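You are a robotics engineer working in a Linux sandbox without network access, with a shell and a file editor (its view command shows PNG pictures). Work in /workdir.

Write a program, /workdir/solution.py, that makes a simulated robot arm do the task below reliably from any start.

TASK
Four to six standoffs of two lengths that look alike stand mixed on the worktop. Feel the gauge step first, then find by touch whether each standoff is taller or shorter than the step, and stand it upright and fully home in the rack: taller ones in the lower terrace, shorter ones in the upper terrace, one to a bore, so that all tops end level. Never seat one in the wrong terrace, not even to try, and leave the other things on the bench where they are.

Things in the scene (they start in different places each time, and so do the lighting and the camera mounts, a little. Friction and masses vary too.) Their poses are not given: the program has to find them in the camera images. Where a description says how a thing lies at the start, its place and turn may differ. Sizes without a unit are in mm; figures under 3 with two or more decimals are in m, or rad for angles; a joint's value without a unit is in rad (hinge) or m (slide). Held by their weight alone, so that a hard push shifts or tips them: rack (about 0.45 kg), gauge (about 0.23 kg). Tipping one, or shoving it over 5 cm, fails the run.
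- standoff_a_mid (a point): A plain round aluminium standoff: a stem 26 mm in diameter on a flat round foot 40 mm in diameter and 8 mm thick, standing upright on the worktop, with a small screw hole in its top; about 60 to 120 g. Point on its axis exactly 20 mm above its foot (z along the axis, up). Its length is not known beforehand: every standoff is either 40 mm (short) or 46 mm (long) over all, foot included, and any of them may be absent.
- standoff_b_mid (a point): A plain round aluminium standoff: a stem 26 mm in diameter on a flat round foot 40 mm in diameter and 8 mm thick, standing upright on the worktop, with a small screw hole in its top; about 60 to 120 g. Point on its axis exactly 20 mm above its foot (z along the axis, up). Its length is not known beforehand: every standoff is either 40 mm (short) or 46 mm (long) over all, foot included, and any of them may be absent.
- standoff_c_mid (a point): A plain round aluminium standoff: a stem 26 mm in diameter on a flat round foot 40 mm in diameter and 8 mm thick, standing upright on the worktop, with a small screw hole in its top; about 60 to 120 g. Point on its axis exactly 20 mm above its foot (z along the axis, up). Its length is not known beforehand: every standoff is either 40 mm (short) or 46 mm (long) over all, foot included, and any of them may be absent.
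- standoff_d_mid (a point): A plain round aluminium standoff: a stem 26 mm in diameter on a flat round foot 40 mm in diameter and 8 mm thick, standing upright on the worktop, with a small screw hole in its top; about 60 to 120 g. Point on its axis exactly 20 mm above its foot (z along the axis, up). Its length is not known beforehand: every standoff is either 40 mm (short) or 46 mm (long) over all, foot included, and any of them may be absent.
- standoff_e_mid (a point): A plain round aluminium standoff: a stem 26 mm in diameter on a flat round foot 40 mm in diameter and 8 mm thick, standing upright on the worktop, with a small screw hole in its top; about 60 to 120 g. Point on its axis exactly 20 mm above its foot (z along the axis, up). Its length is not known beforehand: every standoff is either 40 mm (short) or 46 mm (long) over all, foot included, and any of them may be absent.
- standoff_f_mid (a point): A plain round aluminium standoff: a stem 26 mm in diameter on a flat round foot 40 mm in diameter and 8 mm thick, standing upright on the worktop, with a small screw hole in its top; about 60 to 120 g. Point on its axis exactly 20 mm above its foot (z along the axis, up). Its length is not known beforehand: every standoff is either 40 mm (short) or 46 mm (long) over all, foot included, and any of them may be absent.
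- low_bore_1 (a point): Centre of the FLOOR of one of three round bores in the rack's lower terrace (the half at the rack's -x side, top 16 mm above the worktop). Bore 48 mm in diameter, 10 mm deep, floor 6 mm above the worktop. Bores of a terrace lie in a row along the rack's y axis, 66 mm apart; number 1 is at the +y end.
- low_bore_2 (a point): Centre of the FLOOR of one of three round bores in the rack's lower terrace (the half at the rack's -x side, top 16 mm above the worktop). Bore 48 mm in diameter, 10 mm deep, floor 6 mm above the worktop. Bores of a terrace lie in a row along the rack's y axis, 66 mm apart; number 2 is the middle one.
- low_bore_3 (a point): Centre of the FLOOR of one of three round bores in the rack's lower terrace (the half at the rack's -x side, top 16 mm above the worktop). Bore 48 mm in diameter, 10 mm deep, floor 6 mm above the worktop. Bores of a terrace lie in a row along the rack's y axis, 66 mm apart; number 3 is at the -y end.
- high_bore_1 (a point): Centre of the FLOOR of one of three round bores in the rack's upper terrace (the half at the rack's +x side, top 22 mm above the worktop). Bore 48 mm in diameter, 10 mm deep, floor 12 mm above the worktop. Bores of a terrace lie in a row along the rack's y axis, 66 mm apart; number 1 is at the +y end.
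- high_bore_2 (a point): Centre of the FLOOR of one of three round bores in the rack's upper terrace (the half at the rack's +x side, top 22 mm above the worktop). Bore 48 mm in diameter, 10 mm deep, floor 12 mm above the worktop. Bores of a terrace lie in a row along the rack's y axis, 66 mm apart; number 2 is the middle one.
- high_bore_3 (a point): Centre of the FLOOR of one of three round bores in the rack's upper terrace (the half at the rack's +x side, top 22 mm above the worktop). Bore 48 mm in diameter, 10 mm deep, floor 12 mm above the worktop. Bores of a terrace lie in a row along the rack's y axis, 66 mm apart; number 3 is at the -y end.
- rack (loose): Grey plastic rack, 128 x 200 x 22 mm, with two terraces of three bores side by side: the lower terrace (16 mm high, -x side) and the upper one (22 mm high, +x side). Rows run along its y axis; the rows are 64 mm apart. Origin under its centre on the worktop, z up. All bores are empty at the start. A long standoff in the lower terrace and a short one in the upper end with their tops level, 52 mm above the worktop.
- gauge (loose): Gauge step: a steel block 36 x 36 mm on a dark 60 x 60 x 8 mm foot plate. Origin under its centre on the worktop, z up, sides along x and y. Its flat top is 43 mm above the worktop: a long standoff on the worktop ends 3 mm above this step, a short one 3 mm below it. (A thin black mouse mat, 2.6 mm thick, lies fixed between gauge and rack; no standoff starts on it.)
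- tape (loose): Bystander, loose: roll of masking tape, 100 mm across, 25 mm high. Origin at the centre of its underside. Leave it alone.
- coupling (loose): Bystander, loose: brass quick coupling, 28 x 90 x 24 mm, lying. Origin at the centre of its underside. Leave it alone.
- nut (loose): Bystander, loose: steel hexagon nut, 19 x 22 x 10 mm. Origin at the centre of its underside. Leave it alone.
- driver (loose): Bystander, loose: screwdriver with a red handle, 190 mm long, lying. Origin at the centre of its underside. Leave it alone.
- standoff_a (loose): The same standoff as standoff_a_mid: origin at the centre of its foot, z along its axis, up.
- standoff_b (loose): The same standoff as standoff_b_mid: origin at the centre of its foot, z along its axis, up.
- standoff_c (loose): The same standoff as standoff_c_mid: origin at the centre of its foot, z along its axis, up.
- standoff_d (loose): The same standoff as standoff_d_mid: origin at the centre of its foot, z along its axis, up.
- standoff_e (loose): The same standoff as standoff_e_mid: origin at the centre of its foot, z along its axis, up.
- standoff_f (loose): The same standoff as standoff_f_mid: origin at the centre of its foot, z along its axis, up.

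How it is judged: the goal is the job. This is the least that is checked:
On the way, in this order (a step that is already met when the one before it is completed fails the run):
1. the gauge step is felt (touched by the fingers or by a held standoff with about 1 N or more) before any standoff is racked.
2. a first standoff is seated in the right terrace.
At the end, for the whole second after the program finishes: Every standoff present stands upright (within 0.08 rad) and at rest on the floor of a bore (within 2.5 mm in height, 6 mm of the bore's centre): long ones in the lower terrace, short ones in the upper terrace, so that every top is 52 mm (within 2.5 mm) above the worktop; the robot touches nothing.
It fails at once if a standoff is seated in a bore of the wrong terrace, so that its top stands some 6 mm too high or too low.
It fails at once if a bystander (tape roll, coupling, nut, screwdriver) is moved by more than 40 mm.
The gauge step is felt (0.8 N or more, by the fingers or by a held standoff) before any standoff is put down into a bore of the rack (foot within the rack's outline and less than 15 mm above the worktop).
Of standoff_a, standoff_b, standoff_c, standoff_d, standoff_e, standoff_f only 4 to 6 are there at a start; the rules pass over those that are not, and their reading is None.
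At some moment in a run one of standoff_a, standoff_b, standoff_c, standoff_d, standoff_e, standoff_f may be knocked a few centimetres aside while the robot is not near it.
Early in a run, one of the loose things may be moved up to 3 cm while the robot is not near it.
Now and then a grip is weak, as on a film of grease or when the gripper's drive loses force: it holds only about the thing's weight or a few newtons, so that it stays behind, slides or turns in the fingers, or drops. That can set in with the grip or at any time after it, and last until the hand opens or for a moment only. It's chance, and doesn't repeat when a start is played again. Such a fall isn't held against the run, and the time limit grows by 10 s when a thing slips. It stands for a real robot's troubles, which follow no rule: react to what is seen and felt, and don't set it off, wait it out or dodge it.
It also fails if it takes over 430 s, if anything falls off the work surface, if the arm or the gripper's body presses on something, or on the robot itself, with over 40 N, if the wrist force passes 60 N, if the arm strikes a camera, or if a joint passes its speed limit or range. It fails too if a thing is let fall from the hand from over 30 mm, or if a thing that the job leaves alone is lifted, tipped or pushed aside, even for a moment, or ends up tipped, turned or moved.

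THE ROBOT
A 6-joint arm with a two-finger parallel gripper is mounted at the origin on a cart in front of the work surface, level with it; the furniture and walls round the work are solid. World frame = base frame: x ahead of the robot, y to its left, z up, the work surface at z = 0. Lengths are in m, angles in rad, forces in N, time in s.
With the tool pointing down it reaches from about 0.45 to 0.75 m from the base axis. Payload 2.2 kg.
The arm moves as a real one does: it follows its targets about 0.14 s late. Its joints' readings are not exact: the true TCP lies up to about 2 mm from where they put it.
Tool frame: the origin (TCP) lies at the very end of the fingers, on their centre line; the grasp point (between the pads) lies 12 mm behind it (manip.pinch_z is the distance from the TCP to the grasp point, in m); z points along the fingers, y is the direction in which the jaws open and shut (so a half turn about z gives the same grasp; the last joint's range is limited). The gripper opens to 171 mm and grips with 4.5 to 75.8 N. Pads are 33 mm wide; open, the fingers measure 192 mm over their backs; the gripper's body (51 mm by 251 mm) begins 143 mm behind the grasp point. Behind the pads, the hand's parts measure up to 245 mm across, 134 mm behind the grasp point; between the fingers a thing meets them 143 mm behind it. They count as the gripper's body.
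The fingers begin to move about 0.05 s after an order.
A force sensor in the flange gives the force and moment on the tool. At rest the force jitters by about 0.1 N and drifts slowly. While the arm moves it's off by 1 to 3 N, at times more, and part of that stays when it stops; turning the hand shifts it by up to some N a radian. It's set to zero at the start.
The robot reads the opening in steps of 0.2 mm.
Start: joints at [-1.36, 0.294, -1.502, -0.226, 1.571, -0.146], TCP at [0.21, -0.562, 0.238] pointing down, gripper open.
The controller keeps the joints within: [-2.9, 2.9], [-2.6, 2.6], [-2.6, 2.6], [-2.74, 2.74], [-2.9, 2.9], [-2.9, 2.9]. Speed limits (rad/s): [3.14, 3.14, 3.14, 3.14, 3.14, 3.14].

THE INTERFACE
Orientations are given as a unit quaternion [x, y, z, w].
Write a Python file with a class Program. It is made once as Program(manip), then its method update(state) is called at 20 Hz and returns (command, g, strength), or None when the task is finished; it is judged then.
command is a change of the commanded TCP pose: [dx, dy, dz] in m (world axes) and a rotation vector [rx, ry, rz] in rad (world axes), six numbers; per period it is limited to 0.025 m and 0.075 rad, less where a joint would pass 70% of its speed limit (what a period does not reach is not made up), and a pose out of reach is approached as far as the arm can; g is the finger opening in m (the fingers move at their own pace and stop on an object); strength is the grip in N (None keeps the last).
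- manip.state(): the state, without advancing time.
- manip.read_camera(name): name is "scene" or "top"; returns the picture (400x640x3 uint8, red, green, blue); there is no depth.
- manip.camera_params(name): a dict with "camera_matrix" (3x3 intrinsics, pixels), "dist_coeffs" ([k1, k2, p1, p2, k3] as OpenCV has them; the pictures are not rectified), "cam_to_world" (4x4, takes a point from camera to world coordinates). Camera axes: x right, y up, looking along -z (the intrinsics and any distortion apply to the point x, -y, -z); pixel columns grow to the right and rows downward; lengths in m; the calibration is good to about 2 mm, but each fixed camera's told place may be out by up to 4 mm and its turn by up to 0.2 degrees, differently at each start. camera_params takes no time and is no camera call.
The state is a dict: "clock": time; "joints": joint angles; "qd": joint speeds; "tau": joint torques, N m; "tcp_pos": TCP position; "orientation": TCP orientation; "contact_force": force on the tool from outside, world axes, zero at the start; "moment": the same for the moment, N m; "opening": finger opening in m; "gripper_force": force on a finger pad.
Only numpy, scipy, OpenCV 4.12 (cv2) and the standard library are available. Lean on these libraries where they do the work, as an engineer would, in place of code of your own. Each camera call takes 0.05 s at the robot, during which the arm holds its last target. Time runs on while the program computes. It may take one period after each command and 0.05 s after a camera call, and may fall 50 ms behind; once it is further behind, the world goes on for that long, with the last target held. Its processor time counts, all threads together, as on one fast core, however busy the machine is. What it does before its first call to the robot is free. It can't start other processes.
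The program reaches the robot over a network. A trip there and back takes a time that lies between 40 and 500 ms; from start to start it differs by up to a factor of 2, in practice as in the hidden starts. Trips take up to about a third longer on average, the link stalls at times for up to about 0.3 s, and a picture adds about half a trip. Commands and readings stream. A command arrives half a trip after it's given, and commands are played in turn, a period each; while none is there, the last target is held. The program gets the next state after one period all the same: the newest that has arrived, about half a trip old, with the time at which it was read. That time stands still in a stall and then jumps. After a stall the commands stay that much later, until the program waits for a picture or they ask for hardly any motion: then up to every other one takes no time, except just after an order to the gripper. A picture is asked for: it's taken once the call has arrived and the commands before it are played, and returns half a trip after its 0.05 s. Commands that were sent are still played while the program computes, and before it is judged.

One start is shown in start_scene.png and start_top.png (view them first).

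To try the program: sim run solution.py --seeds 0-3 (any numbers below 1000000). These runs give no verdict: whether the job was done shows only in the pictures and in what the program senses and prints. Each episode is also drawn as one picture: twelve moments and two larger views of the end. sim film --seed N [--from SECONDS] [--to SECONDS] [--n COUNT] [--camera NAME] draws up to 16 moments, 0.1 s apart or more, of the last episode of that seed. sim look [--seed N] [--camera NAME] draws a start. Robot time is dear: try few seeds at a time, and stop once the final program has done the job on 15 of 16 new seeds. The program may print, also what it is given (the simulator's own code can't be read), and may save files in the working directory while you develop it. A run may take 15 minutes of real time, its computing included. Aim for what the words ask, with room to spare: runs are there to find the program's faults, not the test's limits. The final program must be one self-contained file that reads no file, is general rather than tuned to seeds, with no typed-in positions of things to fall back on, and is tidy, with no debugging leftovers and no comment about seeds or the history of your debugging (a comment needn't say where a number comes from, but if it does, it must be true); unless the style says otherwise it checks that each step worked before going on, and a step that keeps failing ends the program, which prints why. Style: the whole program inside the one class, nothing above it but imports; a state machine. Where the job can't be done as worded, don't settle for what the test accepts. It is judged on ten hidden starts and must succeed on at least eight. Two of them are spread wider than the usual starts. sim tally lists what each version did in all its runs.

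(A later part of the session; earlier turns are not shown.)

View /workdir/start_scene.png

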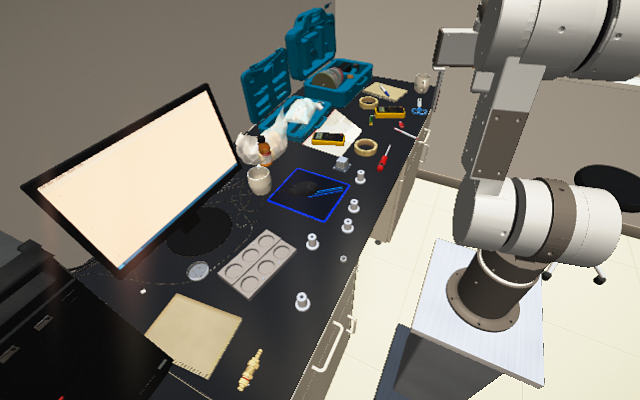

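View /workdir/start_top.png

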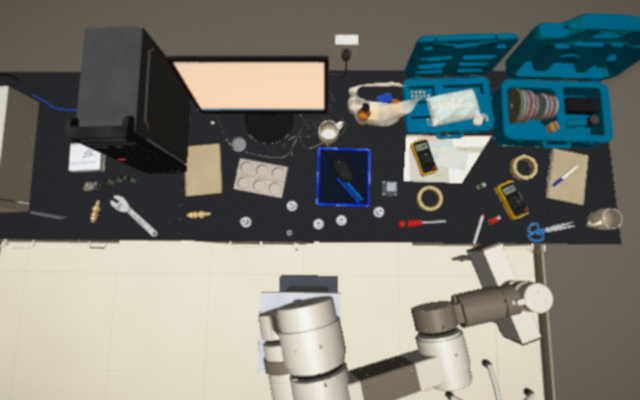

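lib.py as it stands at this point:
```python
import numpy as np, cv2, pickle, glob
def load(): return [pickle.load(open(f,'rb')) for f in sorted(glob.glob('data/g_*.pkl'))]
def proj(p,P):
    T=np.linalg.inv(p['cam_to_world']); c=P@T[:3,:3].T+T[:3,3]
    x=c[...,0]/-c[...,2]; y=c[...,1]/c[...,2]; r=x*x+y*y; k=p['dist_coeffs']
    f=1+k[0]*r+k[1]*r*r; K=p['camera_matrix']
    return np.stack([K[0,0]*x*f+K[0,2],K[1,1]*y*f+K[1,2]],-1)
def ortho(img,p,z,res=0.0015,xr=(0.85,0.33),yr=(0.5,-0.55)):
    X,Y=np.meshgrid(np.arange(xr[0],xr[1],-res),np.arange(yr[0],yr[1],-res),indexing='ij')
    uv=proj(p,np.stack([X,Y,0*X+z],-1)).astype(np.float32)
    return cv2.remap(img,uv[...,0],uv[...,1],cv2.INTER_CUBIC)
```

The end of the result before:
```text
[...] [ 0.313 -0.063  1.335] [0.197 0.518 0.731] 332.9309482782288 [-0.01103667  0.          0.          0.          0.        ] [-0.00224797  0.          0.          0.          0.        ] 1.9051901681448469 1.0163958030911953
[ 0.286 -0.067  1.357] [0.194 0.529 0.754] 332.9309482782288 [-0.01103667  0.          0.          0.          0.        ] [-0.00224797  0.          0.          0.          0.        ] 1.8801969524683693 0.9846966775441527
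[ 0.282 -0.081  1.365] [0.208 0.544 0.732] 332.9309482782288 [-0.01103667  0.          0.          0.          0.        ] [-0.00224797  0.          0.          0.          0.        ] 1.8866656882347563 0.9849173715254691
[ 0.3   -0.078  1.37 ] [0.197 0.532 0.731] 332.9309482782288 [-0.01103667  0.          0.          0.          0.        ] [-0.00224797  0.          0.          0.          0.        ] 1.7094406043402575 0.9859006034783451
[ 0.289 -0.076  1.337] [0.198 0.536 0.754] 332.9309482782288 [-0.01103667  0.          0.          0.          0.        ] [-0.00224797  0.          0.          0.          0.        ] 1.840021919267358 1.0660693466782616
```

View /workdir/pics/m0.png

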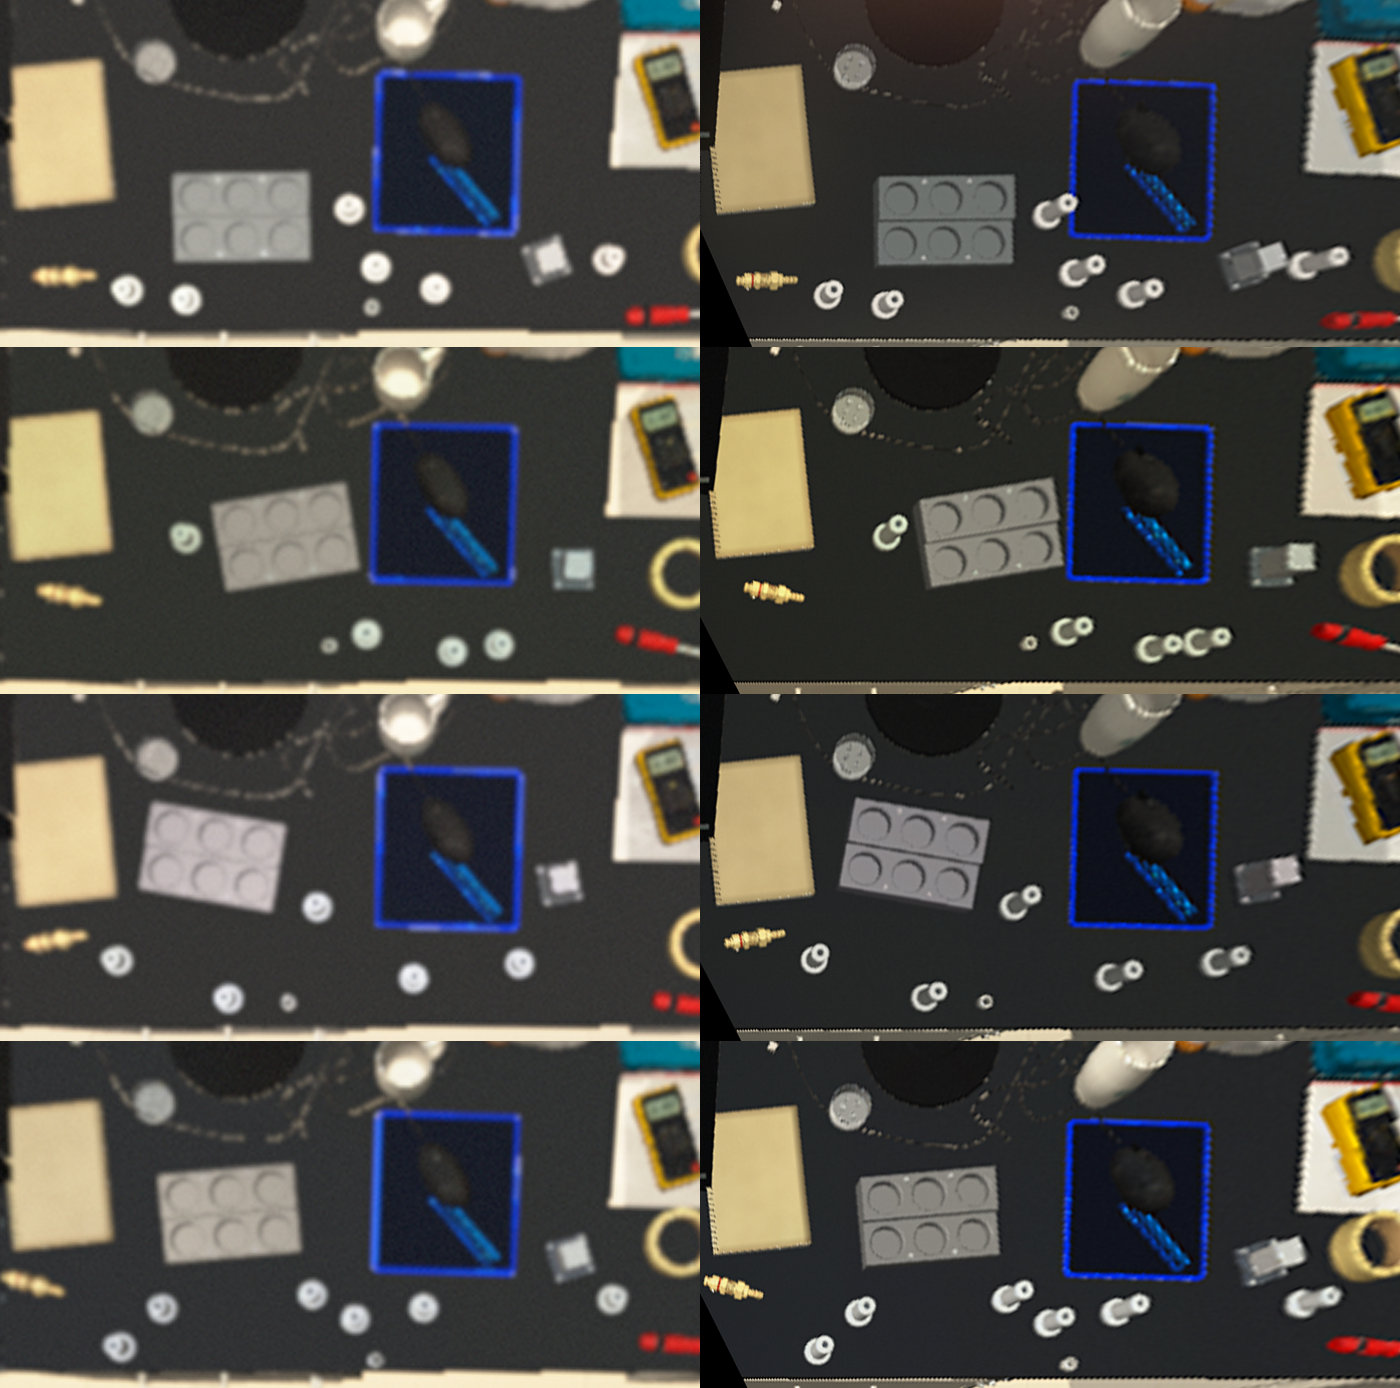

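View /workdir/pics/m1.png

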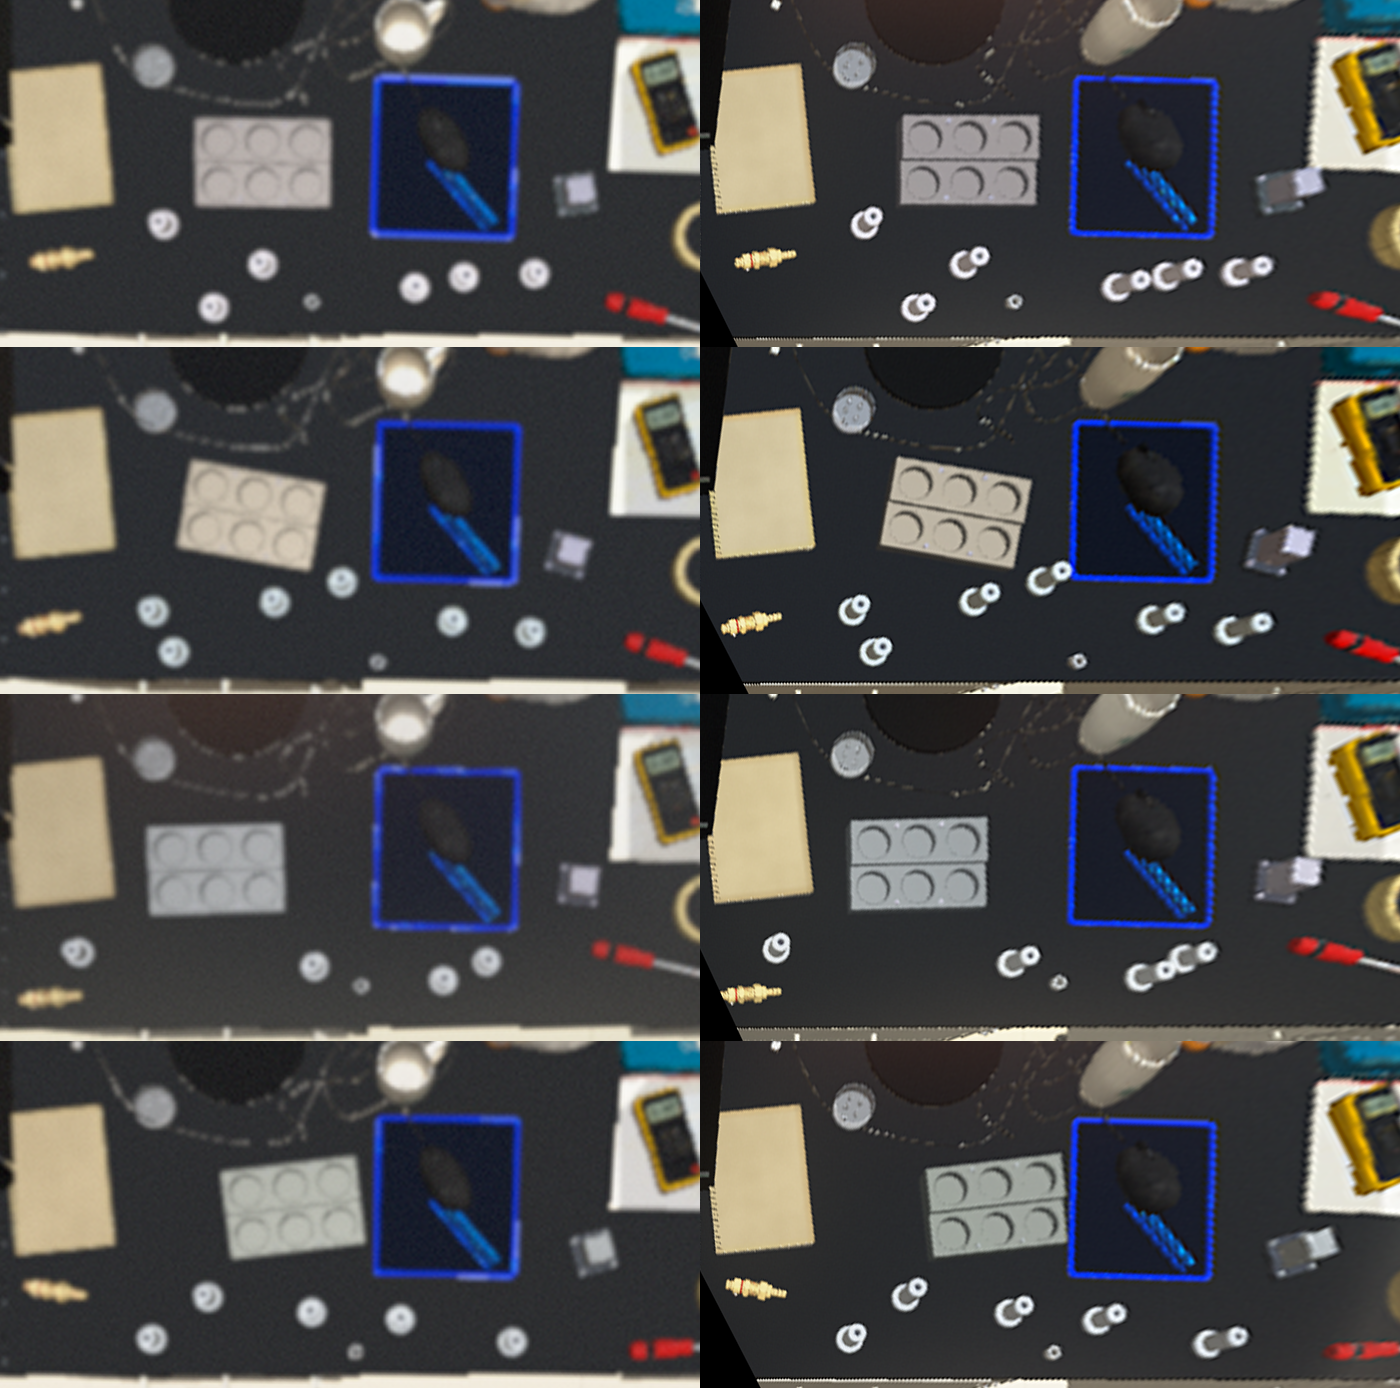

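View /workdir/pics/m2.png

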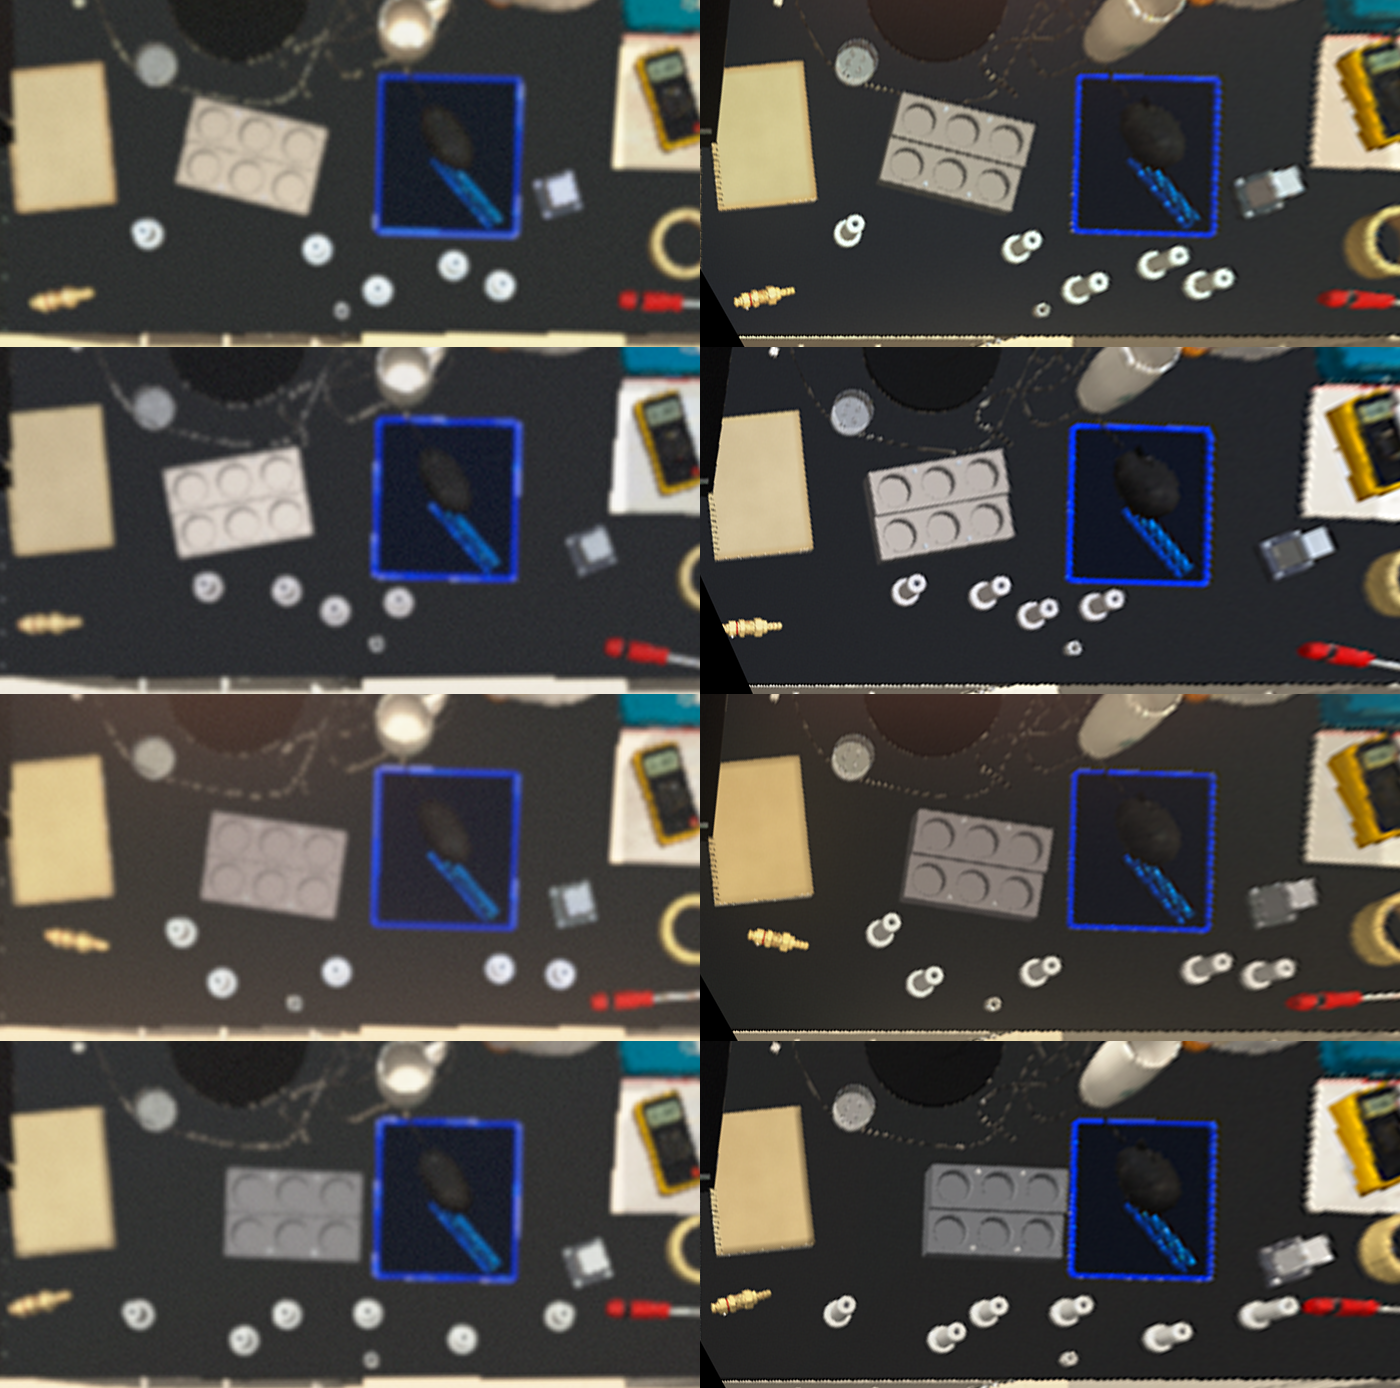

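```bash
cd /workdir; cat > vis.py <<'E'
import numpy as np, cv2
from scipy import ndimage, optimize
from lib import proj
class V:
    BLUR={'top':1.0,'scene':0.5}
    def __init__(s,params):
        s.cam={}
        for n,p in params.items():
            v,u=np.mgrid[0:400:1,0:640:1].astype(np.float32)
            xy=cv2.undistortPoints(np.dstack([u,v]).reshape(-1,1,2),p['camera_matrix'],p['dist_coeffs']).reshape(400,640,2)
            d=np.dstack([xy[...,0],-xy[...,1],-np.ones((400,640))])@p['cam_to_world'][:3,:3].T
            slope=(d[...,0]+1j*d[...,1])/np.minimum(d[...,2],-0.05)
            s.cam[n]=dict(p=p,slope=slope.astype(np.complex64),eye=p['cam_to_world'][:3,3])
    def fit(s,n,img,model,q0,reach,height,steps,show=None):
        c=s.cam[n]
        box=np.array([[q0[0]+a*reach,q0[1]+b*reach,z] for a in(-1,1) for b in(-1,1) for z in(0,height)])
        uv=proj(c['p'],box); u0,v0=np.maximum(uv.min(0).astype(int)-3,0); u1,v1=uv.max(0).astype(int)+4
        sl=c['slope'][v0:v1,u0:u1]; H,W=sl.shape
        sl=cv2.resize(sl.real,None,fx=2,fy=2)+1j*cv2.resize(sl.imag,None,fx=2,fy=2)
        g=complex(*c['eye'][:2])-sl*float(c['eye'][2])
        soft=0.6*np.linalg.norm(c['eye']-[q0[0],q0[1],0])/c['p']['camera_matrix'][0,0]
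        im=img[v0:v1,u0:u1].astype(np.float32)
        def layers(q):
            sd=model(g,sl,q)
            left=np.ones(g.shape,np.float32); out=[]
            for d in sd[::-1]:
                a=np.clip(0.5-d/soft,0,1)*left; left=left-a; out.append(a)
            out.append(left)
            return np.array([cv2.resize(cv2.GaussianBlur(a.astype(np.float32),(0,0),2*s.BLUR[n]),(W,H),interpolation=cv2.INTER_AREA) for a in out])
        q=np.array(q0,float); 
        for it in range(12):
            L=layers(q); m=cv2.dilate((L[-1]<0.7).astype(np.uint8),np.ones((3,3)),iterations=2)>0
            A=L[:,m].T; y=im[m]
            w=np.ones(len(y))
            for k in range(3):
                Aw=A*w[:,None]
                col=np.linalg.solve(Aw.T@A+0.02*np.eye(len(L)),Aw.T@y+0.02*y.mean()); r=y-A@col
                w=1/(1+(r/(3*np.median(abs(r))+2))**2)
            J=np.array([(layers(q+h*e)[:,m].T-A)@col/h for h,e in zip(steps,np.eye(len(q)))]).T
            B=np.hstack([J*steps,A]); Bw=B*w[:,None]
            dq=np.linalg.solve(Bw.T@B+0.02*np.eye(B.shape[1]),Bw.T@r)[:len(q)]
            q+=np.clip(dq,-10,10)*steps
            if abs(dq).max()<0.15: break
        if show is not None:
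            R=np.tensordot(col,L,1)
            show.append(cv2.resize(np.hstack([im,R,128+2*(im-R)*m]).clip(0,255).astype(np.uint8),(600,200),interpolation=cv2.INTER_NEAREST))
        return q,1-r.var()/y.var(),col,it
def cyl(g,sl,c,r,z0,z1):
    z=np.clip(-((g-c)*sl.conj()).real/(abs(sl)**2+1e-9),z0,z1)
    return abs(g+sl*z-c)-r
def disc(g,sl,c,r,z): return abs(g+sl*z-c)-r
def standoff(g,sl,q):
    c=complex(q[0],q[1]); h=float(q[2]) if len(q)>2 else 0.043
    return [cyl(g,sl,c,.02,0,.008),disc(g,sl,c,.02,.008),cyl(g,sl,c,.013,.008,h),disc(g,sl,c,.013,h),disc(g,sl,c,.004,h)]
def rect(p,a,b): return np.maximum(abs(p.real)-a,abs(p.imag)-b)
def box(g,sl,a,b,z0,z1):
    return [np.min([rect(g+sl*z,a,b) for z in np.linspace(z0,z1,5).tolist()],0),rect(g+sl*z1,a,b)]
def rack(g,sl,q):
    t=complex(np.exp(-1j*q[2])); g=(g-complex(q[0],q[1]))*t; sl=sl*t; out=[]
    for x,h in((-.032,.016),(.032,.022)):
        out+=box(g-x,sl,.032,.1,0 if x<0 else 0,h)
    out=[out[0],out[2],out[1],rect(g+sl*.019,.0,.1)*0+np.maximum(out[2],-(g+sl*.016).real),out[3]]
    for x,h in((-.032,.016),(.032,.022)):
        rim=np.min([disc(g,sl,complex(x,y),.024,h) for y in(-.066,0,.066)],0)
        fl=np.min([disc(g,sl,complex(x,y),.024,h-.01) for y in(-.066,0,.066)],0)
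        out+=[rim,np.maximum(rim,fl)]
    return out
def gauge(g,sl,q):
    t=complex(np.exp(-1j*q[2])); g=(g-complex(q[0],q[1]))*t; sl=sl*t
    return box(g,sl,.03,.03,0,.008)+box(g,sl,.018,.018,.008,.043)
E
cat > t1.py <<'E'
from lib import *; from vis import *; import time
D=load(); RES=.002
for i,d in enumerate(D):
    v=V({n:d[n+'_p'] for n in('top','scene')})
    G={n:d[n][0].min(2) for n in('top','scene')}
    o=ortho(G['top'],d['top_p'],.012,RES).astype(np.float32)
    bg=np.median(o)
    lab,n=ndimage.label(ndimage.binary_opening(o>bg+45,np.ones((3,3))))
    show=[]; print('seed',i,'bg',bg)
    for k in range(1,n+1):
        pts=np.argwhere(lab==k); xy=np.array([.85,.5])-pts*RES
        c,(a,b),ang=cv2.minAreaRect((xy*1000).astype(np.float32)); c=np.array(c)/1000
        if not .36<c[0]<.7: continue
        t=time.time()
        if 180<max(a,b)<220 and 110<min(a,b)<145 and c[1]<.3 and c[1]>-.2:
            yaw=(np.radians(ang)+np.pi/4)%(np.pi/2)-np.pi/4
            R=[v.fit(n,G[n],rack,[*c,yaw],.125,.022,np.array([3e-4,3e-4,3e-3]),show) for n in G]; nm='rack'
        elif 33<a<66 and 33<b<66:
            R=[v.fit(n,G[n],standoff,[*c]+[.043]*(n=='scene'),.032,.046,np.array([3e-4]*(2+(n=='scene'))),show) for n in G]; nm='so'
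            yaw=(np.radians(ang)+np.pi/4)%(np.pi/2)-np.pi/4
            R2=[v.fit(n,G[n],gauge,[*c,yaw],.05,.046,np.array([3e-4,3e-4,1e-2])) for n in G]
            nm+=' g %.3f %.3f'%(R2[0][1],R2[1][1])
        else: continue
        print(' ',nm,(R[0][0]*1000).round(1),((R[1][0][:2]-R[0][0][:2])*1000).round(1),'%.1f'%(R[1][0][2]*1000),'%.3f %.3f'%(R[0][1],R[1][1]),R[0][3],R[1][3],'%.2f'%(time.time()-t),R[0][2].round(0))
    if i==0: cv2.imwrite('pics/fit.png',np.vstack([np.hstack(show[j:j+2]) for j in range(0,len(show),2)]))
E
python3 t1.py
```

View /workdir/pics/fit.png

```text
seed 0 bg 52.0
  rack [524.9 137.7  14.5] [-8.4 -1. ] 10.5 0.988 0.970 4 8 0.19 [158.  42. 161.  37. 159. 111. 160. 116. 198.  51.]
  so g 0.938 0.615 [538.5 -23.1] [-8.6 -0.2] 45.7 0.993 0.960 3 11 0.06 [103. 265.  87. 298. 392.  52.]
  so g 0.976 0.724 [ 464.7 -326.6] [-11.8  13.8] 49.9 0.837 0.503 8 11 0.04 [207. 221. 205. 235. 278. 102.]
  so g 0.940 0.265 [ 462.1 -413. ] [-8.5  2.9] 45.6 0.993 0.722 4 11 0.05 [ 71. 274. 120. 270. 359.  51.]
  so g 0.955 0.675 [450.4 -63.2] [-8.4 -0.2] 45.6 0.994 0.981 2 11 0.05 [118. 258.  63. 307. 436.  52.]
  so g 0.956 0.679 [ 418.2 -152.7] [-8.  -0.7] 38.2 0.995 0.976 2 9 0.05 [125. 259.  83. 299. 414.  52.]
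  so g 0.953 0.608 [415.5 310. ] [-7.5 -1.4] 39.8 0.994 0.980 3 11 0.07 [ 88. 281. 126. 289. 295.  51.]
  so g 0.950 0.557 [401.3 222.8] [-7.5 -1.7] 39.0 0.995 0.978 3 11 0.06 [116. 278. 119. 289. 375.  51.]
seed 1 bg 47.0
  rack [565.   71.2 164.9] [ 2.9 -2. ] 165.4 0.992 0.981 4 5 0.12 [145.  37. 147.  23. 147.  51. 148. 191. 133.  45.]
  so g 0.882 0.576 [564.9 222.4] [ 3.  -3.6] 45.2 0.990 0.977 4 5 0.06 [ 62. 215.  80. 216. 223.  46.]
  so g 0.974 0.955 [ 523.1 -366.8] [-4.9  8.1] 42.9 0.875 0.464 11 11 0.05 [171. 198. 172. 220. 161.  86.]
  so g 0.956 0.572 [420.2 -49.3] [ 4.1 -1.7] 39.1 0.996 0.979 2 7 0.04 [ 67. 221.  42. 242. 262.  45.]
  so g 0.957 0.390 [ 404.  -248.8] [4.3 0.3] 39.6 0.996 0.604 2 4 0.05 [ 77. 223.  75. 238. 250.  45.]
  so g 0.949 0.448 [ 394.  -178.6] [4.1 0.2] 40.6 0.997 0.746 3 5 0.05 [ 58. 225.  28. 244. 246.  45.]
seed 2 bg 52.0
  rack [ 605.4  181.4 -173.8] [1.1 2.5] -174.0 0.993 0.982 2 4 0.11 [186.  45. 191.  29. 187. 153. 190.  54. 221.  49.]
  so g 0.969 0.933 [ 573.  -344.8] [-8.7  9.6] 46.9 0.858 0.458 5 11 0.04 [203. 227. 202. 250.  77.  96.]
  so g 0.956 0.581 [532.1  25.1] [1.4 2.8] 45.6 0.996 0.982 2 5 0.05 [ 56. 266.  83. 269. 378.  50.]
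  so g 0.948 0.578 [450.9 325. ] [1.8 3.4] 39.1 0.996 0.983 3 7 0.08 [ 63. 264. 108. 272. 209.  50.]
  so g 0.957 0.602 [ 446.8 -279.6] [1.9 2.3] 39.1 0.996 0.981 3 4 0.05 [ 74. 258.  99. 278. 316.  51.]
  so g 0.961 0.597 [ 424.7 -119.9] [1.7 2.8] 45.3 0.996 0.981 1 6 0.05 [108. 249.  22. 290. 337.  51.]
  so g 0.938 0.614 [394.2 159.1] [1.7 2.6] 45.3 0.995 0.982 3 11 0.07 [ 77. 263.  92. 263. 376.  50.]
seed 3 bg 49.0
  rack [591.1 155.9  85. ] [-7.9  4.5] 85.0 0.987 0.938 3 11 0.23 [160.  21. 163.   9. 162.  84. 164. 167. 154.  48.]
  so g 0.975 0.930 [ 531.3 -360.9] [-5.7  5.7] 38.1 0.852 0.582 11 5 0.04 [192. 207. 195. 212. 219.  87.]
  so g 0.944 0.725 [470.8  32.9] [-5.8  4.5] 43.8 0.994 0.958 3 11 0.05 [ 39. 243.  57. 251. 306.  48.]
  so g 0.946 0.716 [ 463.7 -418.4] [-4.8  7.5] 52.7 0.995 0.883 3 11 0.05 [ 72. 232. 123. 253. 205.  46.]
  so g 0.946 0.566 [449.6 257.4] [-6.1  4.1] 55.7 0.993 0.787 3 11 0.08 [ 23. 237.  85. 251. 163.  47.]
  so g 0.955 0.744 [ 450.9 -134.9] [-5.2  6.1] 43.3 0.995 0.964 2 11 0.06 [ 61. 233.  74. 262. 291.  47.]
  so g 0.958 0.643 [434.2 -31.7] [-5.1  4.4] 36.6 0.994 0.957 2 9 0.05 [ 44. 239.  29. 265. 251.  48.]
  so g 0.877 0.594 [391.8 320.8] [-5.1  1.5] 42.5 0.991 0.949 2 11 0.08 [ -3. 255.  65. 251. 238.  50.]
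seed 4 bg 46.0
  rack [605.7 105.5  -8.6] [ 0.4 -3.4] -3.8 0.993 0.984 4 7 0.15 [173.  30. 177.  17. 174.  93. 177. 144. 163.  44.]
  so g 0.981 0.627 [ 566.2 -370.3] [-13.   18.1] 59.5 0.889 0.492 8 11 0.04 [181. 185. 173. 212. 104.  76.]
  so g 0.952 0.605 [514.4 255.6] [-0.1 -3.2] 39.7 0.993 0.980 4 10 0.06 [ 24. 256. 106. 265. 212.  46.]
  so g 0.954 0.651 [454.6 107.4] [ 0.1 -4.9] 45.5 0.994 0.974 3 10 0.06 [ 34. 254.  80. 258. 334.  46.]
  so g 0.956 0.509 [ 440.5 -302.3] [ 2.5 -6.6] 39.3 0.995 0.978 4 11 0.05 [ 55. 250. 111. 260. 352.  45.]
  so g 0.958 0.344 [ 435.6 -196. ] [ 1.4 -5.6] 45.6 0.996 0.681 2 7 0.05 [ 43. 249.  84. 265. 369.  46.]
  so g 0.947 0.553 [ 419.7 -122.1] [ 1.2 -5.7] 45.5 0.996 0.802 2 11 0.05 [ 65. 246.  40. 272. 331.  46.]
  so g 0.934 0.629 [389.6 180.8] [-0.2 -4.7] 39.1 0.995 0.974 3 11 0.07 [ 45. 252. 112. 258. 307.  46.]
seed 5 bg 44.0
  rack [ 597.3  123.3 -180.6] [ 0.2 -0.5] -174.9 0.993 0.981 3 4 0.10 [175.  38. 179.  32. 176. 144. 177.  57. 211.  43.]
  so g 0.972 0.938 [ 545.1 -358.7] [-3.8  4. ] 40.8 0.887 0.509 4 11 0.03 [169. 191. 175. 213.  79.  74.]
  so g 0.955 0.591 [499.  -12.3] [ 1.5 -1.9] 45.2 0.996 0.970 3 6 0.05 [ 21. 227.  74. 240. 330.  44.]
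  so g 0.959 0.590 [468.9  89.4] [ 0.6 -1.3] 45.6 0.995 0.974 3 4 0.05 [ 40. 229.  95. 225. 346.  43.]
  so g 0.910 0.563 [454.5 271.2] [ 0.1 -0.3] 39.7 0.994 0.977 3 4 0.06 [ 41. 228. 108. 235. 215.  44.]
  so g 0.958 0.589 [ 440.1 -178.6] [ 2.2 -2.1] 39.7 0.996 0.974 2 10 0.05 [ 38. 231.  69. 245. 291.  43.]
  so g 0.956 0.497 [ 423.2 -295.8] [ 2.5 -1. ] 47.5 0.994 0.952 3 9 0.05 [ 41. 229.  69. 240. 276.  43.]
  so g 0.931 0.581 [393.7 240.4] [ 0.2 -1.7] 38.2 0.993 0.980 3 8 0.06 [ 30. 231. 101. 242. 223.  44.]
seed 6 bg 56.0
  rack [586.6 175.5  29.1] [5.1 1.5] 24.4 0.991 0.981 3 6 0.14 [168.  43. 170.  35. 169. 121. 168.  91. 167.  50.]
  so g 0.970 0.691 [ 570.5 -375.2] [ 11.2 -19.4] 24.9 0.906 0.460 5 11 0.04 [170. 187. 166. 209.  79.  76.]
  so g 0.936 0.610 [462.8 382.2] [5.9 3.3] 38.9 0.994 0.980 2 11 0.08 [ 41. 219. 103. 232. 112.  54.]
  so g 0.938 0.412 [ 449.4 -229.8] [5.1 1.1] 38.9 0.997 0.615 3 6 0.05 [ 41. 221. 104. 214. 253.  55.]
  so g 0.956 0.650 [442.3  29.2] [5.  1.5] 45.7 0.996 0.978 2 7 0.05 [ 39. 222.  65. 231. 229.  56.]
  so g 0.958 0.461 [ 421.6 -164.7] [4.4 3. ] 47.2 0.996 0.676 2 7 0.05 [ 50. 220.  56. 237. 224.  58.]
seed 7 bg 45.0
  rack [599.8  60.4 117.9] [-1.3  0.7] 113.2 0.991 0.983 5 3 0.10 [175.  31. 179.  17. 176.  55. 178. 255. 166.  44.]
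  so g 0.963 0.927 [ 539.  -397.3] [ 10.4 -27.3] 16.2 0.853 0.596 5 11 0.04 [164. 185. 164. 205.  30.  79.]
  so g 0.954 0.610 [467.2 189.9] [0.4 0.5] 44.9 0.995 0.977 3 10 0.06 [ 57. 230.  88. 234. 312.  44.]
  so g 0.956 0.616 [444.3  33.5] [-0.4  0.6] 38.6 0.996 0.975 2 7 0.05 [ 49. 232.  85. 245. 309.  44.]
  so g 0.952 0.624 [433.6 -99.8] [-1.5  1.6] 39.2 0.994 0.978 2 8 0.04 [ 45. 233.  56. 252. 280.  44.]
  so g 0.945 0.572 [403.8 273.2] [1.4 0.9] 36.7 0.991 0.977 2 10 0.07 [ 32. 237. 104. 251. 190.  45.]
  so g 0.888 0.557 [ 399.5 -268.6] [-2.7  4. ] 45.9 0.996 0.956 3 10 0.05 [ 42. 229.  88. 231. 344.  44.]
seed 8 bg 47.0
  rack [ 616.1  122.4 -243.3] [ 1.1 -2. ] -243.5 0.990 0.977 2 6 0.12 [173.  36. 178.  37. 174. 136. 177.  68. 208.  46.]
  so g 0.966 0.929 [ 564.9 -342.6] [-13.  22.] 56.3 0.875 0.531 8 11 0.04 [196. 212. 196. 237. 140.  82.]
  so g 0.954 0.574 [500.2 279.4] [ 2.  -1.4] 39.5 0.993 0.979 3 8 0.07 [ 30. 265. 118. 285. 254.  46.]
  so g 0.955 0.616 [477.3  25. ] [ 1.2 -1.8] 39.7 0.995 0.975 3 6 0.05 [ 52. 263. 102. 273. 428.  47.]
  so g 0.957 0.593 [ 453.2 -180.4] [ 0.7 -1.7] 45.7 0.994 0.979 3 8 0.05 [ 53. 257.  92. 272. 440.  47.]
  so g 0.957 0.521 [ 422.9 -250.5] [ 1.  -1.7] 40.1 0.991 0.973 3 8 0.04 [ 42. 265. 108. 280. 385.  48.]
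  so g 0.948 0.594 [415.4 -66.1] [ 1.1 -1.6] 45.6 0.993 0.977 2 6 0.04 [ 55. 254.  36. 283. 388.  47.]
seed 9 bg 44.0
  rack [616.4 141.8 176.3] [-7.7  1.7] 174.5 0.987 0.983 5 9 0.20 [204.  24. 205.   9. 204.  66. 204. 354. 184.  45.]
  so g 0.973 0.921 [ 552.  -393.2] [-10.9  16.8] 48.1 0.877 0.475 7 11 0.05 [175. 188. 171. 209.  90.  73.]
  so g 0.957 0.573 [491.1 188.9] [-6.3  1. ] 38.6 0.994 0.979 3 11 0.07 [ 29. 231.  81. 251. 173.  44.]
  so g 0.951 0.659 [485.8  71.2] [-6.3  0.3] 43.6 0.995 0.972 3 11 0.06 [ 19. 234.  72. 239. 312.  44.]
  so g 0.947 0.627 [468.4 -97.6] [-6.2  2.2] 38.4 0.995 0.972 3 11 0.06 [ 46. 221.  83. 239. 340.  44.]
  so g 0.949 0.629 [455.5  -2.1] [-6.5  1.4] 38.6 0.994 0.973 3 11 0.06 [ 25. 228.  64. 242. 307.  44.]
seed 10 bg 58.0
  rack [ 592.8   89.1 -152.9] [-1.   0.1] -154.2 0.992 0.983 2 3 0.08 [152.  65. 154.  52. 153. 117. 154.  85. 168.  54.]
  so g 0.975 0.942 [ 540.9 -365.7] [-12.2  26.2] 59.0 0.819 0.520 6 11 0.03 [179. 201. 175. 228.  47. 103.]
  so g 0.951 0.631 [493.7 229.3] [-0.6 -0.6] 45.4 0.993 0.983 3 5 0.06 [ 77. 258. 119. 249. 348.  56.]
  so g 0.958 0.678 [ 438.9 -249.8] [-0.7 -0.2] 38.9 0.996 0.978 3 11 0.06 [ 89. 255. 115. 274. 312.  57.]
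  so g 0.961 0.662 [434.4  -4.2] [-0.8  0.2] 39.7 0.997 0.982 2 4 0.04 [103. 247. 112. 279. 317.  58.]
  so g 0.955 0.446 [ 430.5 -340.8] [-0.8  0.5] 39.3 0.994 0.982 3 4 0.05 [ 53. 265. 106. 284. 257.  57.]
  so g 0.956 0.676 [418.  168.6] [-0.8 -0.4] 45.5 0.997 0.983 3 5 0.06 [ 73. 258. 114. 271. 309.  59.]
seed 11 bg 49.0
  rack [589.   59.9 -41.9] [1.7 1.8] -40.9 0.988 0.918 3 9 0.16 [141.  29. 141.   9. 143.  66. 143. 112. 122.  47.]
  so g 0.965 0.926 [ 523.3 -387.6] [ 0.5 -0.6] 40.5 0.834 0.520 7 11 0.04 [192. 230. 206. 246. 128.  94.]
  so g 0.954 0.727 [442.4 -51. ] [ 2.5 -0.1] 38.8 0.995 0.952 3 4 0.04 [ 60. 245.  43. 254. 315.  48.]
  so g 0.923 0.635 [440.9 293. ] [1.5 0.6] 46.5 0.991 0.947 2 4 0.07 [ 33. 248.  66. 254. 227.  50.]
  so g 0.955 0.513 [440.8  70.9] [2.5 0.5] 39.1 0.995 0.952 2 5 0.06 [ 44. 254.  52. 255. 287.  48.]
  so g 0.949 0.725 [ 438.6 -339.3] [ 3.2 -1.5] 43.5 0.991 0.941 2 10 0.05 [ 52. 244.  98. 249. 270.  47.]
  so g 0.958 0.745 [ 403.7 -193.1] [2.2 1.4] 40.6 0.993 0.950 2 5 0.05 [ 80. 243.  72. 265. 250.  48.]
  so g 0.944 0.701 [402.3 135.3] [2.2 0.3] 45.2 0.994 0.942 3 8 0.06 [ 56. 249.  38. 253. 265.  48.]
```

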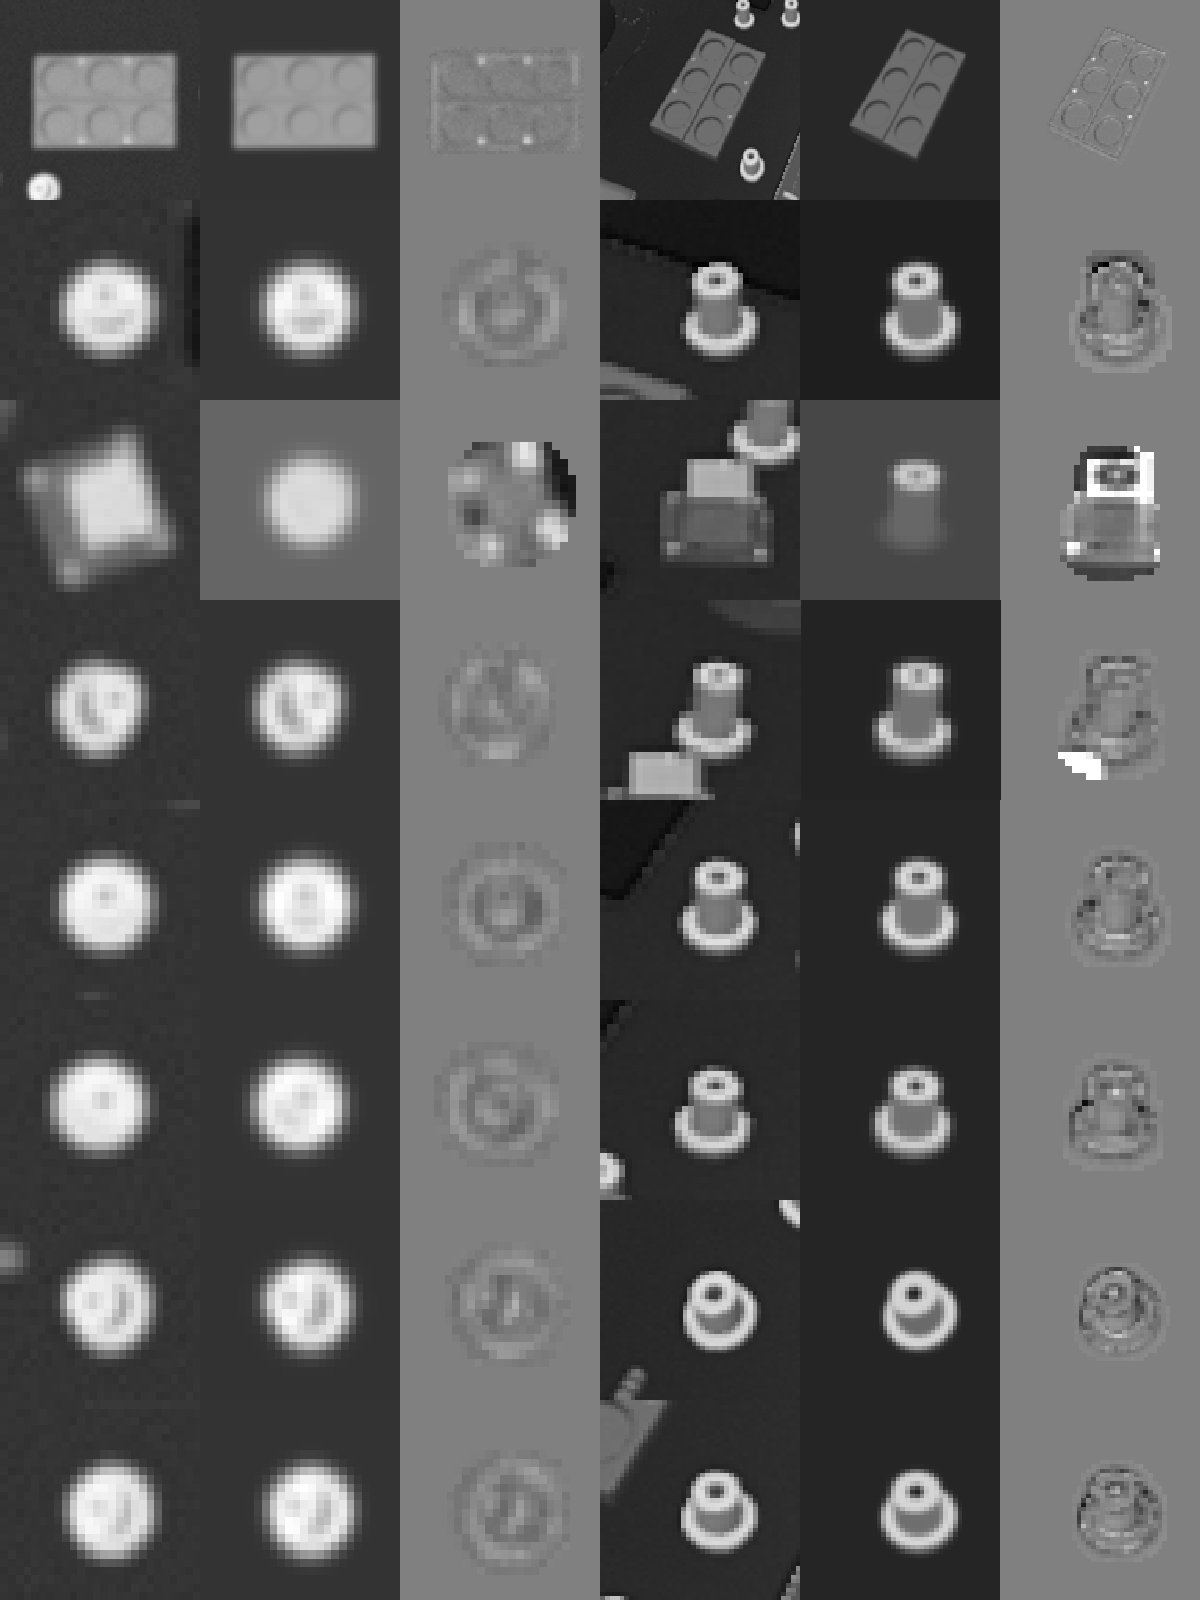

